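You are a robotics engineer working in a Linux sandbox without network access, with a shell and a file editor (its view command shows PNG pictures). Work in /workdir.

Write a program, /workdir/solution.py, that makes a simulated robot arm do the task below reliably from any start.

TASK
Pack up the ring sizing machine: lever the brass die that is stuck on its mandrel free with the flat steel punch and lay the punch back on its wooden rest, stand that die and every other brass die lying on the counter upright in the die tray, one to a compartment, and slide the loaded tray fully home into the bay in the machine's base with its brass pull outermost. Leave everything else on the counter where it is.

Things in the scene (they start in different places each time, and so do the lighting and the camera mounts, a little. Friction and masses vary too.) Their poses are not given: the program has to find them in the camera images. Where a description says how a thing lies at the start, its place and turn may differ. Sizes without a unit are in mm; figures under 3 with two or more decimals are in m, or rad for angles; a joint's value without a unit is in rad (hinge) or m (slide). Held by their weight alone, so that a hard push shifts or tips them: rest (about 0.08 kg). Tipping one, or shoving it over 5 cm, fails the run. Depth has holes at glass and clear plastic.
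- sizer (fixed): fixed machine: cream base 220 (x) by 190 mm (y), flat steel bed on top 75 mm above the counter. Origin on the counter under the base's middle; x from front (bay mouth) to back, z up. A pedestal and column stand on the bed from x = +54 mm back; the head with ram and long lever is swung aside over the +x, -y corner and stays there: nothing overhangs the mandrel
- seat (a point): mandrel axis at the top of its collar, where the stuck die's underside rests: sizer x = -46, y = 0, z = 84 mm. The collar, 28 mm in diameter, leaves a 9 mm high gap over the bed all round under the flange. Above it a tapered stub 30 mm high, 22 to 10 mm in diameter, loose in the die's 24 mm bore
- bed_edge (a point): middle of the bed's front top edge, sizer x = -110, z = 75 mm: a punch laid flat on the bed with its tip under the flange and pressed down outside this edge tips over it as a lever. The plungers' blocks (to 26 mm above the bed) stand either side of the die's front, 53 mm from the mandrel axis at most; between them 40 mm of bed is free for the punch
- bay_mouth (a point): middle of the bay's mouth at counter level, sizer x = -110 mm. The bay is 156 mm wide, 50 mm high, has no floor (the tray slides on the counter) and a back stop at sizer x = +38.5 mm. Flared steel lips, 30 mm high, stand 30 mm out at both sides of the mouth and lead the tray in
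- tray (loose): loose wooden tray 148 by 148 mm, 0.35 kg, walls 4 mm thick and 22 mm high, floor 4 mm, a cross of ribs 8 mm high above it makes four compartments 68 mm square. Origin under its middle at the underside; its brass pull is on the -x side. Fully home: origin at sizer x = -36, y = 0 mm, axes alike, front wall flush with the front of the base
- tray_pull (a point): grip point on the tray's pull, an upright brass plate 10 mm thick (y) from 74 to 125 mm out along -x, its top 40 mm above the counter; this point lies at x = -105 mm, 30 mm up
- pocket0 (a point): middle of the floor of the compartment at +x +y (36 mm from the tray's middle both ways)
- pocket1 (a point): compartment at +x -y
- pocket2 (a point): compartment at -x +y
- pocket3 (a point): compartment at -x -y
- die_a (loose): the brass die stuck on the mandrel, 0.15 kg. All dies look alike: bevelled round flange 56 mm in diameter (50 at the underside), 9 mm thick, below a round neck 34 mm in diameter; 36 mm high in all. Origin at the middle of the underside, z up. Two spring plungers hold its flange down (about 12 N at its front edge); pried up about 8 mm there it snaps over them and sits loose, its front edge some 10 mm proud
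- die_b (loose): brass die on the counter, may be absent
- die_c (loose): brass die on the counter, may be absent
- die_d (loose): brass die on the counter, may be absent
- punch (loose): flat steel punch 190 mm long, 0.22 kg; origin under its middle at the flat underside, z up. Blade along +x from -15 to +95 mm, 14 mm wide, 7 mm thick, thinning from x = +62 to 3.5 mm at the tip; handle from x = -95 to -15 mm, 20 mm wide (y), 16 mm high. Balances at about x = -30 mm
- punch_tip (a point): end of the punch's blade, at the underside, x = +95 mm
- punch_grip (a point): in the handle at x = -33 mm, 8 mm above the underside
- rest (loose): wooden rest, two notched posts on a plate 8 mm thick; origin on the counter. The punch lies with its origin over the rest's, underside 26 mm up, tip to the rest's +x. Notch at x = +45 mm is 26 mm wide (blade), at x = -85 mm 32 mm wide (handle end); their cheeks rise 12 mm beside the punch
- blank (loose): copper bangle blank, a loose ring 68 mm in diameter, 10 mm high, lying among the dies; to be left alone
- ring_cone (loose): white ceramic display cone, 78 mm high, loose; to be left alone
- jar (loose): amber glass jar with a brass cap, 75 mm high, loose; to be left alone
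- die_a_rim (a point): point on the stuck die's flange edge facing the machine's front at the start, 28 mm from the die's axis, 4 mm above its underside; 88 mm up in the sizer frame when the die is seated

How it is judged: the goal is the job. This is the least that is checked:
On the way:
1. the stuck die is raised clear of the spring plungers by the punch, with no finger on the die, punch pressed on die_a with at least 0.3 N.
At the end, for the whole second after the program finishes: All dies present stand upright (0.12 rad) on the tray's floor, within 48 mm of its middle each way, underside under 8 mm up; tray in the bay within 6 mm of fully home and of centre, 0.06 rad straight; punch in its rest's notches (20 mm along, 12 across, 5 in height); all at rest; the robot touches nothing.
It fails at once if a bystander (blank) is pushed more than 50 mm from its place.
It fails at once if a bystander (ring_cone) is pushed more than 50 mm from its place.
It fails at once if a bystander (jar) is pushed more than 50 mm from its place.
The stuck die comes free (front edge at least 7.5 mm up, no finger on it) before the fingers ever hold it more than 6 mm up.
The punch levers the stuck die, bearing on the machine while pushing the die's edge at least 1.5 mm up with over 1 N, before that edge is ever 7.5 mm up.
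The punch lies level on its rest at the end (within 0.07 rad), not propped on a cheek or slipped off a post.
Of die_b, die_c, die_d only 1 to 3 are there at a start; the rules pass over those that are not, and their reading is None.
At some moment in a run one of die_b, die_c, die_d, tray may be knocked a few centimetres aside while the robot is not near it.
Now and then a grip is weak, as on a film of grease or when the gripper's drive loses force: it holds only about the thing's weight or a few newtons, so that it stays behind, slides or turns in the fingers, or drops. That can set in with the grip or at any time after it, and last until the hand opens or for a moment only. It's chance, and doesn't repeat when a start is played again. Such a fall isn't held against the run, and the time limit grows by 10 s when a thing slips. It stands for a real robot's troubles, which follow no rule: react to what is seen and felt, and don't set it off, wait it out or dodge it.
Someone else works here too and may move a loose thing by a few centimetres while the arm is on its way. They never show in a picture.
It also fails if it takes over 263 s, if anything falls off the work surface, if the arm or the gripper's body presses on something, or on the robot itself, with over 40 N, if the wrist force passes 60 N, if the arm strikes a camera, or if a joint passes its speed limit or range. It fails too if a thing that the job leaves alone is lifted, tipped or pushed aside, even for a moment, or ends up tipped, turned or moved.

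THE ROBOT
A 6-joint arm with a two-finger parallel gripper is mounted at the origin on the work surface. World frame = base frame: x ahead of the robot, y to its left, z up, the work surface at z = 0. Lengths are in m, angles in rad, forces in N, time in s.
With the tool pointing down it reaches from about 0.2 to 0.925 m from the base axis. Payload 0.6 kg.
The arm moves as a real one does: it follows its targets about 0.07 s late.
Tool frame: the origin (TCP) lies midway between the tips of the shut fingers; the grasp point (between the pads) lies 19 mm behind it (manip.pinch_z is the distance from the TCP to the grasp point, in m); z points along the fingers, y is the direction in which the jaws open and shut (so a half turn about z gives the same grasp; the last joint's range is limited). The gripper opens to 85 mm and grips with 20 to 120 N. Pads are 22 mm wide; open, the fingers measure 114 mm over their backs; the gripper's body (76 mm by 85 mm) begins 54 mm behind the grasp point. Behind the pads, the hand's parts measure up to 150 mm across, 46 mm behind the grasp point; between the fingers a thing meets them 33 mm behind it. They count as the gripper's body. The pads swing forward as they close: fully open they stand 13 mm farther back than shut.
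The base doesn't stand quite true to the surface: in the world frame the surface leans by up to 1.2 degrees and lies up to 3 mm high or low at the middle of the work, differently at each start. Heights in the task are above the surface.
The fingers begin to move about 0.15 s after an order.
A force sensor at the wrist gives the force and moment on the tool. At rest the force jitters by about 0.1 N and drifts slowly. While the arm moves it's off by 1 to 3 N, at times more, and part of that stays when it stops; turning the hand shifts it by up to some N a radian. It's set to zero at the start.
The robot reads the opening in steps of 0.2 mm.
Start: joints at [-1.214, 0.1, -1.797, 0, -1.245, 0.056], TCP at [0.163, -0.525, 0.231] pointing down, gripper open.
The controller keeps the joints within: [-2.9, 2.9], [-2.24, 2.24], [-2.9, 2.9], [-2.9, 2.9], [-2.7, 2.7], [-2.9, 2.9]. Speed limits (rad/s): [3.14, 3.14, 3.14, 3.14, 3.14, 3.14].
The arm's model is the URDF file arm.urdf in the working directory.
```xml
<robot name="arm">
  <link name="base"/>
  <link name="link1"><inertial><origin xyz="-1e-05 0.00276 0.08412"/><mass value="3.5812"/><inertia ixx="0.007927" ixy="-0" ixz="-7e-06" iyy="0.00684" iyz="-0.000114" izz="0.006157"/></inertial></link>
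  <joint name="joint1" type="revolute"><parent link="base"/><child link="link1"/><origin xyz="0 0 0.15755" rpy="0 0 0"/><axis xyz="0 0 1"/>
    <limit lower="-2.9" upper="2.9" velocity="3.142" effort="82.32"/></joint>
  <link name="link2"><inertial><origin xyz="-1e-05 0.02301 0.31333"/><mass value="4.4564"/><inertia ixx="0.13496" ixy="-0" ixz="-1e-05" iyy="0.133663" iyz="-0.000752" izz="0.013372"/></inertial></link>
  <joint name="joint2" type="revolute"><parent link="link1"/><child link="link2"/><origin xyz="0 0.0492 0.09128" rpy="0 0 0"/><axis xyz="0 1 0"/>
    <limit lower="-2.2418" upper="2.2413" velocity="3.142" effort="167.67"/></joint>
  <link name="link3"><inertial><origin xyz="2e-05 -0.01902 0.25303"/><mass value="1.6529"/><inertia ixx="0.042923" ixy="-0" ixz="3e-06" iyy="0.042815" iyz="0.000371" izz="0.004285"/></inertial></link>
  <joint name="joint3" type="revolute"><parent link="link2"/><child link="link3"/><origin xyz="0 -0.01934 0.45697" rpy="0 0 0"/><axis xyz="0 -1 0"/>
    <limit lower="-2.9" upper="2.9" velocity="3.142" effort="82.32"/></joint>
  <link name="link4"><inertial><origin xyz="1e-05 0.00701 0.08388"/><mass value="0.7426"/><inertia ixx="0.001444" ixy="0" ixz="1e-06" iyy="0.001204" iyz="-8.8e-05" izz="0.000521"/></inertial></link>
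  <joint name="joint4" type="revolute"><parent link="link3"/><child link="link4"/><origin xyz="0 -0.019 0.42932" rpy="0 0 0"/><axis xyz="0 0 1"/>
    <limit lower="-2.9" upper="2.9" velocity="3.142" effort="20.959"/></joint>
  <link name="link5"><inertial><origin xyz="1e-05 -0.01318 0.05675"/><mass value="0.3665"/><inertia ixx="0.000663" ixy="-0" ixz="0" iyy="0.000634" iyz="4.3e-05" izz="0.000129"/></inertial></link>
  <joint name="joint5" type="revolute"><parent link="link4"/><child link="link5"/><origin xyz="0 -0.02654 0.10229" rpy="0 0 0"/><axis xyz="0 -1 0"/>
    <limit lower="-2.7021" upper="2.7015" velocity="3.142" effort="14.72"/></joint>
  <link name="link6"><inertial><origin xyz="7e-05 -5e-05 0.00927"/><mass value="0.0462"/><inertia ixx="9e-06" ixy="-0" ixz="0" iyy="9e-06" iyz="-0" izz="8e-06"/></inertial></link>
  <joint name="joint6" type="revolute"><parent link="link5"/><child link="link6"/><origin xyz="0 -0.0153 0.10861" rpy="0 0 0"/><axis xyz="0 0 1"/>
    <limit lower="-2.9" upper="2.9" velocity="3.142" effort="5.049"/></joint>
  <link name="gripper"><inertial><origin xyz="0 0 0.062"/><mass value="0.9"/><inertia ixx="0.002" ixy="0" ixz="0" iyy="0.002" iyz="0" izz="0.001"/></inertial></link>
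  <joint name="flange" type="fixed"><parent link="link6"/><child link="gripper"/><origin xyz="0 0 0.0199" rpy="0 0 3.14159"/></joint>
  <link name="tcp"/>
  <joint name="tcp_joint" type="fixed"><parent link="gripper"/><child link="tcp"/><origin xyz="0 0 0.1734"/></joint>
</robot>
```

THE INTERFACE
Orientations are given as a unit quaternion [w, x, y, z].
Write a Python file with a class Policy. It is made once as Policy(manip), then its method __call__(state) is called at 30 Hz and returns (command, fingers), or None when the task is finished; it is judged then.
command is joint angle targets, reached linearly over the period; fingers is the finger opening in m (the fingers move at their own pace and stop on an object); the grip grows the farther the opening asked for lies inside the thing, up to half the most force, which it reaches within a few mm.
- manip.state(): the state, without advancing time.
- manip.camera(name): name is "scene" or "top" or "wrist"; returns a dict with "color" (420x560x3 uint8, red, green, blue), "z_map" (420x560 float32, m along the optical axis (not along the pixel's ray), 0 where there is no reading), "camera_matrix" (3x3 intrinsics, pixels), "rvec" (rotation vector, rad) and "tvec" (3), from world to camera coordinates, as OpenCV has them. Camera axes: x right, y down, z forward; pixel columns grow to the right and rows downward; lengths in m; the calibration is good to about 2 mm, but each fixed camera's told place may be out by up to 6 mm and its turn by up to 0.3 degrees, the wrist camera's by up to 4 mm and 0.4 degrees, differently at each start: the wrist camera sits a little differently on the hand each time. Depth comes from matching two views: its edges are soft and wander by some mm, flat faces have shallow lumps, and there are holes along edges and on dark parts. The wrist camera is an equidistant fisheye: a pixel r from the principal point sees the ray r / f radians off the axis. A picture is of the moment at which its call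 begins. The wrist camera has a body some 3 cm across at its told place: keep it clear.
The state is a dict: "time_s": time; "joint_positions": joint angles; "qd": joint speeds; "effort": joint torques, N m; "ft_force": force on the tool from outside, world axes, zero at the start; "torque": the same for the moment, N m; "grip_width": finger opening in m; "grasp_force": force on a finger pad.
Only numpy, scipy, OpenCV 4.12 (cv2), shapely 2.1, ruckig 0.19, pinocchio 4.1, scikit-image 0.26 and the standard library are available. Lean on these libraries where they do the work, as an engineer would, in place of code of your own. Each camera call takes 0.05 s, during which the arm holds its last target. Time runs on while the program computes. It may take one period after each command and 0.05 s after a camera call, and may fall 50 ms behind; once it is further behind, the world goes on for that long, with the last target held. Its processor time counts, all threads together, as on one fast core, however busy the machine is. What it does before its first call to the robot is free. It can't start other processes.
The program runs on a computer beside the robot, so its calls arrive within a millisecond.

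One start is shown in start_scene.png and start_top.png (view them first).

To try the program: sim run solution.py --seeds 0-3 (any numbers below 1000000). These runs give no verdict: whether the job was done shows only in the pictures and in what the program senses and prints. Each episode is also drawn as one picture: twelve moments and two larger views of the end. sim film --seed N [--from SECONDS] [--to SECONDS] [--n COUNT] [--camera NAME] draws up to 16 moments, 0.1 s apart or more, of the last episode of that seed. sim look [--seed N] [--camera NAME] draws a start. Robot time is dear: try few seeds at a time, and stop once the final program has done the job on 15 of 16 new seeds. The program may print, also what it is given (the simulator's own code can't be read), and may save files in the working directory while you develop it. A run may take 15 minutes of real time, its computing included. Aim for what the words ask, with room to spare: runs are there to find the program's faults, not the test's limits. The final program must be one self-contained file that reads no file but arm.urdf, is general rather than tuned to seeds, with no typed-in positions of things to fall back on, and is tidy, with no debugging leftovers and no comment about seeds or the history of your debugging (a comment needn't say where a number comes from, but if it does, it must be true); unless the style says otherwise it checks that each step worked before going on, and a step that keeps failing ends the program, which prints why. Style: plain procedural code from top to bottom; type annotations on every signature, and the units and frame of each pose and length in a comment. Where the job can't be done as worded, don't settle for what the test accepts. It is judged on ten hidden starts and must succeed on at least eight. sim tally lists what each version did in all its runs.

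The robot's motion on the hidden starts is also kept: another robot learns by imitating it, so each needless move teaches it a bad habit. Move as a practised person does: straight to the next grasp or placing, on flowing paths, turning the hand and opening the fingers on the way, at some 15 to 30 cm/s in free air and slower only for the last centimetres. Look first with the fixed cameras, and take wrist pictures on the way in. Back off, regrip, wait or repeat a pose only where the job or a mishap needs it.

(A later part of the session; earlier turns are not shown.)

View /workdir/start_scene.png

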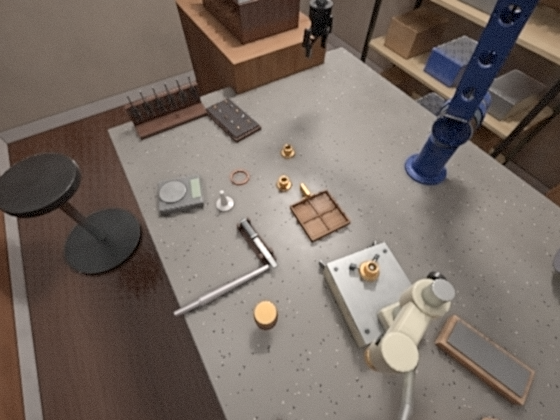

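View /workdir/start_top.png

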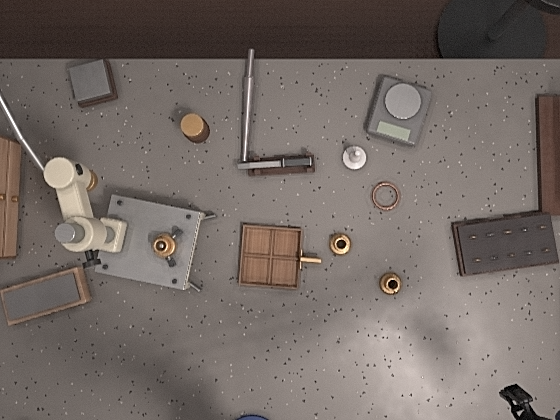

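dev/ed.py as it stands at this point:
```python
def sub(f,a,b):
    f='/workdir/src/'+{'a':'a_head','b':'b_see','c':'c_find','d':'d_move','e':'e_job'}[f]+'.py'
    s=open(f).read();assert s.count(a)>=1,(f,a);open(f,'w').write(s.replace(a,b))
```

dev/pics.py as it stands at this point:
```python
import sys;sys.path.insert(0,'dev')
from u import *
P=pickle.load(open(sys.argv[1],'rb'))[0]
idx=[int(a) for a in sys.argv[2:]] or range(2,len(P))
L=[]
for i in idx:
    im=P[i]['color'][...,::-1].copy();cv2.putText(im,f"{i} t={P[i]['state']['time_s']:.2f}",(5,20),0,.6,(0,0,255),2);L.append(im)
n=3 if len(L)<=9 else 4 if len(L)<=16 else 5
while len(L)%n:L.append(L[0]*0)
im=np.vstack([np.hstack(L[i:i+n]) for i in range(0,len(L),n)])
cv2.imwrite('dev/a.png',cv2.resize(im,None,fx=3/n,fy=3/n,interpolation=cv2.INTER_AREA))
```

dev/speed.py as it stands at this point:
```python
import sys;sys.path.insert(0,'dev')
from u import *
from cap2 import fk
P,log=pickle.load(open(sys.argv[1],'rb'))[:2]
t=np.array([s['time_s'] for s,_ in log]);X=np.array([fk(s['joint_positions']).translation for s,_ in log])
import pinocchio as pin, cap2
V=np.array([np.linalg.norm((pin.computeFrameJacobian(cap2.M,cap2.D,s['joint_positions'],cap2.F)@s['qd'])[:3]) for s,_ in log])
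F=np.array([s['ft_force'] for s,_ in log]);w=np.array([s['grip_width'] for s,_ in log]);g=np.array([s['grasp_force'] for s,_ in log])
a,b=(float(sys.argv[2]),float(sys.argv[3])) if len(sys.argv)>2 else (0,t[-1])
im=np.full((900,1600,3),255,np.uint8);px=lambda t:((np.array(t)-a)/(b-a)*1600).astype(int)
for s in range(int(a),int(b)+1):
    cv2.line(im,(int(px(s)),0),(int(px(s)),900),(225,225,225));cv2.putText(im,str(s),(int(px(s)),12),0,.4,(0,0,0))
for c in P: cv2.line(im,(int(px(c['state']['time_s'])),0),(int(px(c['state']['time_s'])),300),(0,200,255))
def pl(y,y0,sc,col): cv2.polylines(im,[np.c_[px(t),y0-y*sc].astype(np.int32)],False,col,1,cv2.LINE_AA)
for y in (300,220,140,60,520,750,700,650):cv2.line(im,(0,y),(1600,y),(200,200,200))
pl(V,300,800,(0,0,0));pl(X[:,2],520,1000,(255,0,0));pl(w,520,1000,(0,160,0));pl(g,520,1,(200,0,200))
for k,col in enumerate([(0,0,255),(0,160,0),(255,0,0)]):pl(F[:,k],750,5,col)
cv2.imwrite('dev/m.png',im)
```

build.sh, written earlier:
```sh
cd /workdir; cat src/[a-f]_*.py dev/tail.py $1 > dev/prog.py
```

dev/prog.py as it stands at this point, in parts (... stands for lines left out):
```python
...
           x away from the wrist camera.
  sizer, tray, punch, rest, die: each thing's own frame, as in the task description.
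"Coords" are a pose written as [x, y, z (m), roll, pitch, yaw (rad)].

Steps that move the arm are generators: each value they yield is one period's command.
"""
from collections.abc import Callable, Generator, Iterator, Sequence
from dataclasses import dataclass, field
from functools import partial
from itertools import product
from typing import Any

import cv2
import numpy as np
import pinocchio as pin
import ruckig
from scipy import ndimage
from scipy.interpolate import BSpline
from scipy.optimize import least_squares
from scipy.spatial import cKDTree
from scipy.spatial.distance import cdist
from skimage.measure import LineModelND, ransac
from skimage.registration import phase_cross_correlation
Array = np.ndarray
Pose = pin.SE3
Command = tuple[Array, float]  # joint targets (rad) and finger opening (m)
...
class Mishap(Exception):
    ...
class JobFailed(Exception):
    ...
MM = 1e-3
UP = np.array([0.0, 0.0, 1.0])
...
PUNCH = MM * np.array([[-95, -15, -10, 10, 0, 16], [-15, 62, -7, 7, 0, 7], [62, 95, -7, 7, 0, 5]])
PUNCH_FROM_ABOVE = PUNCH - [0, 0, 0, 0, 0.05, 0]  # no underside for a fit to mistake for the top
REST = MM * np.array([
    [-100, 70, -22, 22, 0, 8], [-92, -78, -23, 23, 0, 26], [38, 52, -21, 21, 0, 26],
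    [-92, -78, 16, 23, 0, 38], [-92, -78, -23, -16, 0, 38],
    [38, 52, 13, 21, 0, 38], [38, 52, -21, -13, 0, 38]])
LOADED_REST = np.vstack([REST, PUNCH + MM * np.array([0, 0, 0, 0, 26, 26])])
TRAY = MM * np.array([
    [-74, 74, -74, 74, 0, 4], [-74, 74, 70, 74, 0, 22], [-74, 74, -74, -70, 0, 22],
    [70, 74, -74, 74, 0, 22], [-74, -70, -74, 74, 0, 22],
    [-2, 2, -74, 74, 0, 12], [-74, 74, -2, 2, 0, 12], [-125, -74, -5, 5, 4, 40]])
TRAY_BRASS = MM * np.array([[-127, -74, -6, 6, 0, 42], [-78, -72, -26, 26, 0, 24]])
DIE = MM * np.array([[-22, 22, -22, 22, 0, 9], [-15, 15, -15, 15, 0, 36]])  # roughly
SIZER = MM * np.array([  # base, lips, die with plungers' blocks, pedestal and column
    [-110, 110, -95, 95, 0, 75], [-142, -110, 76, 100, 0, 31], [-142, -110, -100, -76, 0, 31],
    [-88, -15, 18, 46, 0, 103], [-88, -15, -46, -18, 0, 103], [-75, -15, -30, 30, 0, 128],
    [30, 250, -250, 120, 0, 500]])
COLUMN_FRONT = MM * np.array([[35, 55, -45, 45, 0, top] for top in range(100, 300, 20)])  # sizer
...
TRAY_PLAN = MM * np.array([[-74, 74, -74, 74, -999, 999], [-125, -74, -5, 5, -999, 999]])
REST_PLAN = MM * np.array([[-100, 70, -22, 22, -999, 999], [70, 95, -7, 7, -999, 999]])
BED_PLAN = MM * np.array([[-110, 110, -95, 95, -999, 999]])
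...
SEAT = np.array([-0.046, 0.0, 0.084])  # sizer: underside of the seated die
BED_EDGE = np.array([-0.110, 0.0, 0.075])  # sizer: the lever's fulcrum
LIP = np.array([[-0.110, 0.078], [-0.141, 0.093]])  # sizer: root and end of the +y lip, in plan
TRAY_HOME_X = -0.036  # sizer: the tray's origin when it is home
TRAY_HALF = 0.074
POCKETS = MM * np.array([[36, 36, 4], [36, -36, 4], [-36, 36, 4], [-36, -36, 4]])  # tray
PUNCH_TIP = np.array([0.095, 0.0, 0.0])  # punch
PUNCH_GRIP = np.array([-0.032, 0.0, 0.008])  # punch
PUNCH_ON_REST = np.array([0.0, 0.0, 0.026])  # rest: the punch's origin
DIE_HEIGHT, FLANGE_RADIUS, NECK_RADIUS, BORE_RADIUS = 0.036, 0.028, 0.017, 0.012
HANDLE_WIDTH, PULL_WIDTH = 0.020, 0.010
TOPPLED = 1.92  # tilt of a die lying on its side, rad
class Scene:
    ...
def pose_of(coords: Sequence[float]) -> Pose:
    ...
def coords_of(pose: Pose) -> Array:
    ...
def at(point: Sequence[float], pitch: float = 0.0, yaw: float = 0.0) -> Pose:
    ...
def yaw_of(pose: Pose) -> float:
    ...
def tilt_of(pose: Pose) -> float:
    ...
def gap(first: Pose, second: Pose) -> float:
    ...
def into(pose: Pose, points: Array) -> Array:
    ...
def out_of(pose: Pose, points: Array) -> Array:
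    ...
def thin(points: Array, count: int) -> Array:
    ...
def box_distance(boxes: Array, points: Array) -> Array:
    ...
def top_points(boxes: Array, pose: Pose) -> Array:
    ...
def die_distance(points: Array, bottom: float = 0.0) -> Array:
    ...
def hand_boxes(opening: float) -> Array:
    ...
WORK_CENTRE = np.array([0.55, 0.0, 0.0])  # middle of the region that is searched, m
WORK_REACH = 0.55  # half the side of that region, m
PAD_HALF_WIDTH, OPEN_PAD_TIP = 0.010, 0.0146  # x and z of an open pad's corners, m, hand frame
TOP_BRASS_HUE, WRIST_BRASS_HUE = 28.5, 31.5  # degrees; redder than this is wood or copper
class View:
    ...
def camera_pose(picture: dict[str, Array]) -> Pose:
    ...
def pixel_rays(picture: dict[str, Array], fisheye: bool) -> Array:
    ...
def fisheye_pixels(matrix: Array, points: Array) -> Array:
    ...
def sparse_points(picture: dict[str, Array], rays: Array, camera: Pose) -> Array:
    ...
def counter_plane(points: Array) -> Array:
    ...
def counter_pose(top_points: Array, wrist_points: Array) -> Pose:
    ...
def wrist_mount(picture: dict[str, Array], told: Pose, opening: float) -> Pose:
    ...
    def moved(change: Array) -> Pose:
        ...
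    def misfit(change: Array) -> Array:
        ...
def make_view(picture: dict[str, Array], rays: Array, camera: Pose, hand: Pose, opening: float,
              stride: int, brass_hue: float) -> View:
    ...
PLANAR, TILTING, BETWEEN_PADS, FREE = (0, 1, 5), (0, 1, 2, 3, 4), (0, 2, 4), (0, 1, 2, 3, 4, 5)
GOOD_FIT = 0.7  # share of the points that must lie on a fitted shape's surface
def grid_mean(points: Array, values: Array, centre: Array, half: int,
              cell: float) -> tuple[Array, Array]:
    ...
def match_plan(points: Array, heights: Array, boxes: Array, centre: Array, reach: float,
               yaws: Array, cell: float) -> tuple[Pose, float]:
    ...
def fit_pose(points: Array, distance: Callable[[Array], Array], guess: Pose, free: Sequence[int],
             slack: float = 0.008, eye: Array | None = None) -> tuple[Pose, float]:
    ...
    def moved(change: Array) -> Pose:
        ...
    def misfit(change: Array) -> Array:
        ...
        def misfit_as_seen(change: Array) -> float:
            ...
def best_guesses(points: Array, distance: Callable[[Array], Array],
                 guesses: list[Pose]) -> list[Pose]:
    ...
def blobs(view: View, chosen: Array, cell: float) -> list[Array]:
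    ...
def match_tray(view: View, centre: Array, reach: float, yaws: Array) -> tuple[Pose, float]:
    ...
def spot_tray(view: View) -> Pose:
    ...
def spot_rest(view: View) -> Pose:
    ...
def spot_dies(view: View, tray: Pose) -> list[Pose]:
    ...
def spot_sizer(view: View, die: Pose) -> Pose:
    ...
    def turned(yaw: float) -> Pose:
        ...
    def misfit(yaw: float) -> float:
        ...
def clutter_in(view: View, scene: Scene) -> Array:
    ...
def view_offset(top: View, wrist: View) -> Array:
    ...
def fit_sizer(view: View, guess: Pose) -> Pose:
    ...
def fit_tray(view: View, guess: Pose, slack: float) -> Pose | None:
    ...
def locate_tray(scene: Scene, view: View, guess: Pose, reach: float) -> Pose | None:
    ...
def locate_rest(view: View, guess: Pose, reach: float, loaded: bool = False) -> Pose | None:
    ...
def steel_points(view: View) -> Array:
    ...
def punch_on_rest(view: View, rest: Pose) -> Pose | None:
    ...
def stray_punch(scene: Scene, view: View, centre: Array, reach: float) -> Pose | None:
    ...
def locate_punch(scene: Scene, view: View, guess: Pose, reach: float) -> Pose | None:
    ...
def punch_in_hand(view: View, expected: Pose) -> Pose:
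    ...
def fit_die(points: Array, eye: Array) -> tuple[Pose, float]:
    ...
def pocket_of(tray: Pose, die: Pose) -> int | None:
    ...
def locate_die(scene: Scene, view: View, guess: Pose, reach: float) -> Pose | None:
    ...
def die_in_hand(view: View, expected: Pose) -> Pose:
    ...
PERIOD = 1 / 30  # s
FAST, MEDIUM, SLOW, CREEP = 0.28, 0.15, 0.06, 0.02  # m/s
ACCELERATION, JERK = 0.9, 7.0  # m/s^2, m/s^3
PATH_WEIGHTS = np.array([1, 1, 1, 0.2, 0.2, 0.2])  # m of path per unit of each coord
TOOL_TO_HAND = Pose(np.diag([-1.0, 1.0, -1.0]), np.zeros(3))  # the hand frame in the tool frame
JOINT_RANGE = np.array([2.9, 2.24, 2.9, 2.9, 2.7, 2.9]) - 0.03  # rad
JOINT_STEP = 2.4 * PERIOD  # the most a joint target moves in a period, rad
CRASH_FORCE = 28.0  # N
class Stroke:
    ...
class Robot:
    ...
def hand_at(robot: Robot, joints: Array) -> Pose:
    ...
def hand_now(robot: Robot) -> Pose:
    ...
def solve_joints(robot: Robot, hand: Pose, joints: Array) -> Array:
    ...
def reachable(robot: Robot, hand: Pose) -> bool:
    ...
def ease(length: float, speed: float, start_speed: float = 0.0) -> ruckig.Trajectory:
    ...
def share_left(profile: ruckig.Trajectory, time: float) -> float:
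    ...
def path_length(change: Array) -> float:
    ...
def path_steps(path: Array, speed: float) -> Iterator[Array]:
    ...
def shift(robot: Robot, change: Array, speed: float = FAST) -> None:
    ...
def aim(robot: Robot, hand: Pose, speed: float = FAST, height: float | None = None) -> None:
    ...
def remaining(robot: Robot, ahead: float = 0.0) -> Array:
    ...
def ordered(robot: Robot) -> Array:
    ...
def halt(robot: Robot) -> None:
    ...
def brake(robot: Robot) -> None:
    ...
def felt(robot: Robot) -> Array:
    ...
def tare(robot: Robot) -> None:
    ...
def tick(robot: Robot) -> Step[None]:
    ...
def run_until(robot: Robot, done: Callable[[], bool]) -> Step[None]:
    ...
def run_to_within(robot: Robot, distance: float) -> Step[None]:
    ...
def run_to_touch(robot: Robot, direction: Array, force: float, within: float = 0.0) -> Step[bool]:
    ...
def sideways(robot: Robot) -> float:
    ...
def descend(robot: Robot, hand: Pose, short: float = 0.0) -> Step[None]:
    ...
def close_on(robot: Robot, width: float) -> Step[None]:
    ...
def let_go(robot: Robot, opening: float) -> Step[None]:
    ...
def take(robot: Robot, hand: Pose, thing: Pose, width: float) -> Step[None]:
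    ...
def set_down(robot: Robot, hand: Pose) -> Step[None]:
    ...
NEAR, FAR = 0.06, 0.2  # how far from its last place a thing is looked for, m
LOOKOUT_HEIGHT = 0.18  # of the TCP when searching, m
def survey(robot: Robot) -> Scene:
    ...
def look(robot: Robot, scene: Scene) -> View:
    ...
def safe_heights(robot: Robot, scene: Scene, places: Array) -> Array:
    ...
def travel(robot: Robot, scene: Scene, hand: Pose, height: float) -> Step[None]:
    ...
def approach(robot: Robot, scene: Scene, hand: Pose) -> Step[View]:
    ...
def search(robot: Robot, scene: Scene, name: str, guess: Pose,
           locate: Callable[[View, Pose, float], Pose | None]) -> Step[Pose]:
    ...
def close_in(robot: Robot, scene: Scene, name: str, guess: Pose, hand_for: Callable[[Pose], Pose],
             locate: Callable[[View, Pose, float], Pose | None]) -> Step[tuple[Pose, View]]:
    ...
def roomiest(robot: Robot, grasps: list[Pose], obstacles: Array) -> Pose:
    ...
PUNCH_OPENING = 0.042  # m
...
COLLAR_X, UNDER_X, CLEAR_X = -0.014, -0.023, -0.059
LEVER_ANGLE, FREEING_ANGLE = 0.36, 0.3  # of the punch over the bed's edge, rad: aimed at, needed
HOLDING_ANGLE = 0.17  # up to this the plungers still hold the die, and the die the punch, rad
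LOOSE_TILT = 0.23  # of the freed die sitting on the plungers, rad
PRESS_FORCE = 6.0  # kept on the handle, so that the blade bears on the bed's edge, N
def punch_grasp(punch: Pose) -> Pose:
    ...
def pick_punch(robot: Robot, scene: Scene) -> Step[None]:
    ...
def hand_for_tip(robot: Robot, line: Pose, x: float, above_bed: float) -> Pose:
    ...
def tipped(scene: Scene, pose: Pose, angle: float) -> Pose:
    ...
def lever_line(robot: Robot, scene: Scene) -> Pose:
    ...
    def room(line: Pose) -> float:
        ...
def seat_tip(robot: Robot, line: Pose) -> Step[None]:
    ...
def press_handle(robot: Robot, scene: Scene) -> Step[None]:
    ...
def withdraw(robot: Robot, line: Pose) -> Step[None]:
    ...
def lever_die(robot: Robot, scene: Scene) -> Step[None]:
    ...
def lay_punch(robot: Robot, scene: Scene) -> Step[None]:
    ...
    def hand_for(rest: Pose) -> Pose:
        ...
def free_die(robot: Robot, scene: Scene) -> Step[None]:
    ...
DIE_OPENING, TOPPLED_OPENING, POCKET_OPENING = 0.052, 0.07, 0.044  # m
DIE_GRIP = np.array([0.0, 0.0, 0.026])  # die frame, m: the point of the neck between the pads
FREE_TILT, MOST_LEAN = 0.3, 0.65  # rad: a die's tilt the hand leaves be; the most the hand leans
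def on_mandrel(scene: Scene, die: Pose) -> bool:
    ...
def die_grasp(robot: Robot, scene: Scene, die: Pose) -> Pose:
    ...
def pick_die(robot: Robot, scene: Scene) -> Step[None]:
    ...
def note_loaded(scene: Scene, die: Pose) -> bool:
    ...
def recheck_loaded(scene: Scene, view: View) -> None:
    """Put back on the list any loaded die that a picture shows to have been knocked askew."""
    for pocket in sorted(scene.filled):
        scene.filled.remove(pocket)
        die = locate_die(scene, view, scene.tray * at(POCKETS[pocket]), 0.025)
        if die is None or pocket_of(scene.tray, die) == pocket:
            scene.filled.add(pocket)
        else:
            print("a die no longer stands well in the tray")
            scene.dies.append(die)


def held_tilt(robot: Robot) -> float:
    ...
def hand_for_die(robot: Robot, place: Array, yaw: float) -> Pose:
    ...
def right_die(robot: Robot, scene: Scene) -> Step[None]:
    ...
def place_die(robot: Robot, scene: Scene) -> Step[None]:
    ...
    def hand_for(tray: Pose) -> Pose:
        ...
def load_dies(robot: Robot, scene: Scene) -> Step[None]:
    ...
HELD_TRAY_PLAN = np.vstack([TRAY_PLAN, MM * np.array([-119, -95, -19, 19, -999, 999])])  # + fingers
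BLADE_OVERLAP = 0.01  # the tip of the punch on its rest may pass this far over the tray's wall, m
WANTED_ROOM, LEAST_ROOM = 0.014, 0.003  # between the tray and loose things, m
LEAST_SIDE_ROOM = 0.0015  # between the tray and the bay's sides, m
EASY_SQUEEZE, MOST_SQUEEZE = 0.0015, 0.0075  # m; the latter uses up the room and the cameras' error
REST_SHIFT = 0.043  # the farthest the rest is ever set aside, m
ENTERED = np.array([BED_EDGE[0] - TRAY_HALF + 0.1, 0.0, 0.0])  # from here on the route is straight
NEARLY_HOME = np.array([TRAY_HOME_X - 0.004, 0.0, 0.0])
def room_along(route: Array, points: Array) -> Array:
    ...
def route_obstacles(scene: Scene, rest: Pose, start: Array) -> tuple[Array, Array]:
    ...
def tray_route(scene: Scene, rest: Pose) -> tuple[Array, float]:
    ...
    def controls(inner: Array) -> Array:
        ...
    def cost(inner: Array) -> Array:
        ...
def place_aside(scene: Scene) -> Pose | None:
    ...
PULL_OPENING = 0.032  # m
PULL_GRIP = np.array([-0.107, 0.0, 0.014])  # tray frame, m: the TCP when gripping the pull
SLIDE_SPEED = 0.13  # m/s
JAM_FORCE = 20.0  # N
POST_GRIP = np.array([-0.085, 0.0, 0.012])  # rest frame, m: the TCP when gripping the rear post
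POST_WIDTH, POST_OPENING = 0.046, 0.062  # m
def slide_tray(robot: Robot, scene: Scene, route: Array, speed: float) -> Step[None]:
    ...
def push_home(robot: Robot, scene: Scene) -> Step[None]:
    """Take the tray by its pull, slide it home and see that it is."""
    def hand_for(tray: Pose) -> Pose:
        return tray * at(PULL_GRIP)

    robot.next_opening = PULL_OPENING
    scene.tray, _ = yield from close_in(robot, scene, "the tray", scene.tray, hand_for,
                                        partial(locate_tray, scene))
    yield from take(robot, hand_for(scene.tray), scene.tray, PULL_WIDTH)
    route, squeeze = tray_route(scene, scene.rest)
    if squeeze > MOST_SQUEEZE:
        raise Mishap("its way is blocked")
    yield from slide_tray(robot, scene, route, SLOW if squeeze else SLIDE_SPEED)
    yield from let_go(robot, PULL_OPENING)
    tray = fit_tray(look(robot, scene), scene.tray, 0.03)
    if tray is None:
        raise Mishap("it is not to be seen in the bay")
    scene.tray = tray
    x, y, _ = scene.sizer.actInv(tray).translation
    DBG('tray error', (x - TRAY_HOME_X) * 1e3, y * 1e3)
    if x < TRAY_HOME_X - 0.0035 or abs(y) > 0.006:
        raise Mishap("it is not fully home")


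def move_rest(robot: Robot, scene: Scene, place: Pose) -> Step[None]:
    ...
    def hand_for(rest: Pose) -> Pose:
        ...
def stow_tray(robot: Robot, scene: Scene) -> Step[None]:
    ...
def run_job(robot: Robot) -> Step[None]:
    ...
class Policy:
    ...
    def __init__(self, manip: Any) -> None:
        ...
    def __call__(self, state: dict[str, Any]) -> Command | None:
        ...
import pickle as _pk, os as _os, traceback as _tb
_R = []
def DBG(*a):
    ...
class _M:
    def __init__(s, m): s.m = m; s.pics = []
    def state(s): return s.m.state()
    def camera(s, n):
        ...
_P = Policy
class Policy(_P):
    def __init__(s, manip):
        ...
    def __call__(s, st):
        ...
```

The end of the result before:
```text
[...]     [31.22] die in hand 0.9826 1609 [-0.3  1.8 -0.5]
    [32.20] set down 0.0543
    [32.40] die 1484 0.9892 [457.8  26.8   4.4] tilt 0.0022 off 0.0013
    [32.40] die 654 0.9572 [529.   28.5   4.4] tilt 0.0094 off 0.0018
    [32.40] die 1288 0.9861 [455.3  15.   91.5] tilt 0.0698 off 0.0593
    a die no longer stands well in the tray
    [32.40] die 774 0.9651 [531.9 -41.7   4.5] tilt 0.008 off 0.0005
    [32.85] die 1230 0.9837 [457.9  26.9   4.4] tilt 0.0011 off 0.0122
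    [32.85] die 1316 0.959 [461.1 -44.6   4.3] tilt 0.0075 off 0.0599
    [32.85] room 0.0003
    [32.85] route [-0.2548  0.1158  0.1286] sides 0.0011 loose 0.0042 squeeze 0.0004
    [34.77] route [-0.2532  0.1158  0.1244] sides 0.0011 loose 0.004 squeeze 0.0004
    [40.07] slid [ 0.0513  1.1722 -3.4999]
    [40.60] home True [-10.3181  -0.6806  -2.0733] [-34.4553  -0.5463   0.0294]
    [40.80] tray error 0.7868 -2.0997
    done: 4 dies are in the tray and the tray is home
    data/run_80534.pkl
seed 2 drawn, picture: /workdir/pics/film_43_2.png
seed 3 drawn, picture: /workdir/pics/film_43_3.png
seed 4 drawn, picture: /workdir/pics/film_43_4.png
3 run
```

```bash
cd /workdir; python - <<'E'
import sys;sys.path.insert(0,'dev')
from ed import sub
sub('e','''    for pocket in sorted(scene.filled):
''','''    view = replace(view, brass=view.brass & (view.points[:, 2] < 0.062))  # not the held die
    for pocket in sorted(scene.filled):
''')
sub('a','dataclass, field','dataclass, field, replace')
sub('e','''    x, y, _ = scene.sizer.actInv(tray).translation
    DBG('tray error', (x - TRAY_HOME_X) * 1e3, y * 1e3)
    if x < TRAY_HOME_X - 0.0035 or abs(y) > 0.006:''','''    DBG('tray error', (scene.sizer.actInv(tray).translation[0] - TRAY_HOME_X) * 1e3)
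    if scene.sizer.actInv(tray).translation[0] < TRAY_HOME_X - 0.0035:''')
E
cat > dev/inj.py <<'E'

_I = dict(t0=None, n={}, until=-1, rng=None, was=0)
def INJECT(robot, cmd):
    t = robot.state['time_s']
    if _I['rng'] is None: _I['rng'] = np.random.default_rng(int(abs(robot.mount.translation[0]) * 1e7) + SALT)
    w = round(robot.held_width * 1e3 / 5) * 5
    if w and not _I['was']:
        kind = 'punch' if w == 20 else 'die' if w == 35 else 'tray' if w == 10 else 'rest'
        k = _I['n'][kind] = _I['n'].get(kind, 0) + 1
        _I['t0'] = t + _I['rng'].uniform(*PLAN[kind][k]) if k in PLAN.get(kind, {}) else None
    _I['was'] = w
    if _I['t0'] and t > _I['t0'] and w:
        print(f'[{t:.2f}] INJECT drop at', hand_now(robot).translation); _I['t0'] = None; _I['until'] = t + 0.2; _I['w'] = robot.held_width
    return (cmd[0], _I['w'] + 0.001) if t < _I['until'] else cmd
E
(cat dev/inj.py; echo "SALT=0;PLAN=dict(punch={1:(0.3,1.0),2:(4.6,5.4)},die={1:(0.5,1.2),3:(0.5,1.5)},tray={1:(0.5,1.2)})") > dev/i1.py; sh dev/build.sh dev/i1.py; sim run dev/prog.py --seeds 5-6 | tee dev/last.txt | cut -c1-170
```

```text
seed 5: ran (35.18 s, 0.38 s of it while the program computed)
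  peaks (forces smoothed over 0.04 s; joint_speed as a share of its limit): {'wrist_N': 26.38, 'joint_speed': 0.3}
  printed:
    [0.00] mount [-1.127   3.0613 -0.9219 -0.3248]
    [0.00] spot tray 0.8385 1
    [0.00] spot rest 0.6498
    [0.00] survey [601. 299.  81.] [705.  -8.  93.] [581. -64.  96.] [593. 253.   0.] [ 553. -296.    0.]
    [3.38] offset [ 0.6 -0.6  0. ]
    [3.38] rest 0.7608 0.9547 [ 0.6 -1.5] 0.0143
    [3.38] punch on rest 0.9877 [ 0.4 -0.1 -0.1] 0.0009 -0.0026
    [4.83] INJECT drop at [ 0.7049 -0.0362  0.0512]
    [5.49] punch in hand 1.0 1823 [1.2 1.1 0.3]
    [6.78] collar True [-11.3739  -0.0213   1.9314]
    [7.21] bed False [-11.7329   0.0006  -2.4921]
    [9.11] punch in hand 1.0 1834 [ -0.8   0.9 -57. ]
    [9.11] levered 0.4156 -18.3262 [ 0.0511 -0.8558  1.6636]
    [11.06] rest 0.258 0.9792 [ 0.2 -0.2] -0.0002
    [11.06] punch in hand 1.0 1849 [ 0.4 -0.4 -6.1]
    [12.04] set down 0.0445
    [12.24] punch on rest 0.9775 [-0.1  0.4 -1.4] 0.0082 0.0101
    [14.09] die 932 0.9539 [592.2 255.5  87.2] tilt 0.2277 off 0.0032
    [14.09] sizer 235 0.834 [1.  2.5] -0.0142
    [14.09] loose [0.2258 0.0018 0.9742] [-44.7302  -0.8571  87.2447]
    [16.98] match tray 0.662
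    [16.98] fit tray 0.9735 [ 2.9 -1.5] -0.043
    [16.98] die in hand 0.96 1797 [ 0.1  0.7 -7.3]
    [18.29] set down 0.5908
    [18.49] die 1589 0.9698 [618.2 -96.1   4. ] tilt 0.0121 off 0.001
    [19.74] die 930 0.971 [ 554.3 -297.8   -0. ] tilt 0.0059 off 0.0017
    [21.96] match tray 0.2975
    [21.96] fit tray 0.8735 [3.4 2.9] 0.0011
    [21.96] die in hand 0.9839 1609 [-0.1  0.6 -2.9]
    [22.94] set down -0.1151
    [23.14] die 1353 0.9823 [ 547.2 -101.2    3.9] tilt 0.015 off 0.0008
    [23.14] die 663 0.9638 [618.1 -97.    4.3] tilt 0.0055 off 0.0008
    [23.14] route [-0.3599 -0.0456  0.2416] sides 0.003 loose 0.0322 squeeze 0.0
    [23.99] match tray 0.3017
    [23.99] fit tray 0.9036 [ 4.4 -1. ] -0.0037
    [24.98] route [-0.3594 -0.0462  0.2379] sides 0.0032 loose 0.0312 squeeze 0.0
    [25.77] INJECT drop at [ 0.5714 -0.093   0.0145]
    tray: the hand ran into something
    [26.88] route [-0.1789 -0.0035  0.0647] sides 0.0032 loose 0.042 squeeze 0.0
    [26.88] match tray 0.0219
    searching for the tray
    [28.06] match tray 0.6563
    [28.06] fit tray 0.8899 [-0.2  2. ] 0.0057
    [29.01] match tray 0.3663
    [29.01] fit tray 0.8768 [3.7 2.5] -0.0021
    [30.02] route [-0.179  -0.0034  0.0684] sides 0.0031 loose 0.042 squeeze 0.0
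    tray: it caught on something
    [30.46] route [-0.1769 -0.0042  0.0561] sides 0.0034 loose 0.0416 squeeze 0.0
    [30.46] match tray 0.0276
    searching for the tray
    [31.64] match tray 0.6541
    [31.64] fit tray 0.8936 [ 1.8 -0.2] 0.0085
    [32.59] match tray 0.3849
    [32.59] fit tray 0.8746 [3.6 2.4] -0.0027
    [33.61] route [-0.1795 -0.0031  0.0618] sides 0.0032 loose 0.0426 squeeze 0.0
    tray: it caught on something
    stopped: the hand ran into something
    data/run_81870.pkl
seed 6: ran (41.56 s, 0.39 s of it while the program computed)
  peaks (forces smoothed over 0.04 s; joint_speed as a share of its limit): {'wrist_N': 11.86, 'joint_speed': 0.31}; upsets: ['die_b knocked at 20.5 s']
  printed:
    [0.00] mount [-1.4271 -1.3276  2.0967  3.91  ]
    [0.00] spot tray 0.8424 1
    [0.00] spot rest 0.5749
    [0.00] survey [571. 284.  83.] [690.  -2.  94.] [536.   7. 102.] [565. 238.   0.] [ 532. -298.    0.] [ 361. -300.    0.] [ 475. -372.    0.]
    [3.33] offset [0.6 1.5 0. ]
    [3.33] rest 0.76 0.9437 [-1.3  0.3] -0.0183
    [3.33] punch on rest 0.972 [ 0.1 -0.5  0.4] 0.0005 -0.0139
    [4.75] INJECT drop at [ 0.6877 -0.0311  0.0518]
    [5.38] punch in hand 1.0 1944 [0.9 1.8 1.8]
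    [6.63] collar True [-12.0354   0.0222   1.9151]
    [6.87] bed True [-12.1713  -0.5023   0.4401]
    [8.77] punch in hand 0.9984 1906 [  0.5  -0.7 -29.2]
    [8.77] levered 0.3884 -16.302 [-0.2307 -1.1769  6.0527]
    [10.65] rest 0.2843 0.975 [-1.2 -0.6] -0.0109
    [10.65] punch in hand 0.9971 2033 [-1.5  0.8 29.8]
    [11.60] set down 1.4492
    [11.80] punch on rest 0.9762 [-0.1  0.1  0.4] 0.0023 0.006
    [13.58] die 1083 0.9621 [569.4 241.   88.2] tilt 0.235 off 0.0036
    [13.58] sizer 259 0.8224 [ 0.5 -4.9] -0.0349
    [13.58] loose [ 0.2328 -0.0022  0.9725] [-45.0317   0.0422  88.1773]
    [16.07] match tray 0.6638
    [16.07] fit tray 0.9386 [ 0.6 -2.7] -0.0285
    [16.07] die in hand 0.9211 1938 [ 0.8 -1.9 -8.5]
    [17.28] set down 1.6649
    [17.48] die 1718 0.9779 [577.  -16.1   4.6] tilt 0.0085 off 0.0036
    [18.93] die 1000 0.96 [ 531.9 -295.8    0.3] tilt 0.0053 off 0.0013
    [21.38] match tray 0.236
    [21.38] fit tray 0.887 [3.7 1.4] -0.0
    [21.38] die in hand 0.9817 1802 [-0.1  1.7  2.1]
    [22.30] set down 1.4136
    [22.50] die 1556 0.9794 [509.  -33.8   4.4] tilt 0.0014 off 0.0013
    [24.08] die 924 0.9675 [ 376.2 -234.9    0.2] tilt 0.0049 off 0.0652
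    [24.63] die 1044 0.9674 [ 376.  -235.2    0.4] tilt 0.0117 off 0.0003
    [27.22] match tray 0.5658
    [27.22] fit tray 0.8917 [2.6 3.3] -0.0042
    [27.22] die in hand 0.9784 1805 [-0.4  1.4  4.8]
    [28.13] set down 1.4554
    [28.33] die 1606 0.9788 [496.7  35.3   4.1] tilt 0.0058 off 0.0015
    [30.22] die 995 0.9548 [ 474.9 -368.3    0.5] tilt 0.0082 off 0.0023
    [33.27] match tray 0.5336
    [33.27] fit tray 0.8516 [ 4.8 -2.9] 0.0009
    [33.27] die in hand 0.985 1804 [-0.2  1.4  0.8]
    [34.18] set down 1.4909
    [34.38] die 1654 0.9661 [565.4  49.7   4.2] tilt 0.0107 off 0.0013
    [34.38] die 717 0.947 [495.7  35.2   4.1] tilt 0.0149 off 0.003
    [34.38] die 769 0.9545 [507.5 -34.7   4.4] tilt 0.0048 off 0.0016
    [34.38] die 804 0.9602 [577.3 -17.9   4.5] tilt 0.0042 off 0.0034
    [34.38] route [-0.2807 -0.0008  0.327 ] sides 0.0036 loose 0.0431 squeeze 0.0
    [35.49] match tray 0.3822
    [35.49] fit tray 0.8485 [5.6 1.1] -0.0011
    [36.54] route [-0.2791 -0.0024  0.3259] sides 0.0034 loose 0.0431 squeeze 0.0
    [37.41] INJECT drop at [ 0.5382 -0.0294  0.0142]
    [38.81] slid [-0.2494 -0.6219 -3.5766]
    [39.34] home True [-10.4741  -2.1307  -1.9781] [-34.3925  -0.5109   0.1122]
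    [39.54] fit tray 0.9173 [-0.9 -0.2] -0.0012
    [39.54] tray error 0.6897
    done: 4 dies are in the tray and the tray is home
    data/run_103979.pkl
seed 5 drawn, picture: /workdir/pics/film_45_5.png
seed 6 drawn, picture: /workdir/pics/film_45_6.png
2 run
```

```bash
cd /workdir; cp data/run_81870.pkl data/jam5.pkl; python dev/pics.py data/jam5.pkl 7 13 14 15 16 17; python dev/speed.py data/jam5.pkl 24 35;  sim film --seed 5 --from 25.4 --to 27 --n 8 --camera wrist
```

View /workdir/dev/a.png

View /workdir/dev/m.png

```text
picture: /workdir/pics/part_1_5.png
```

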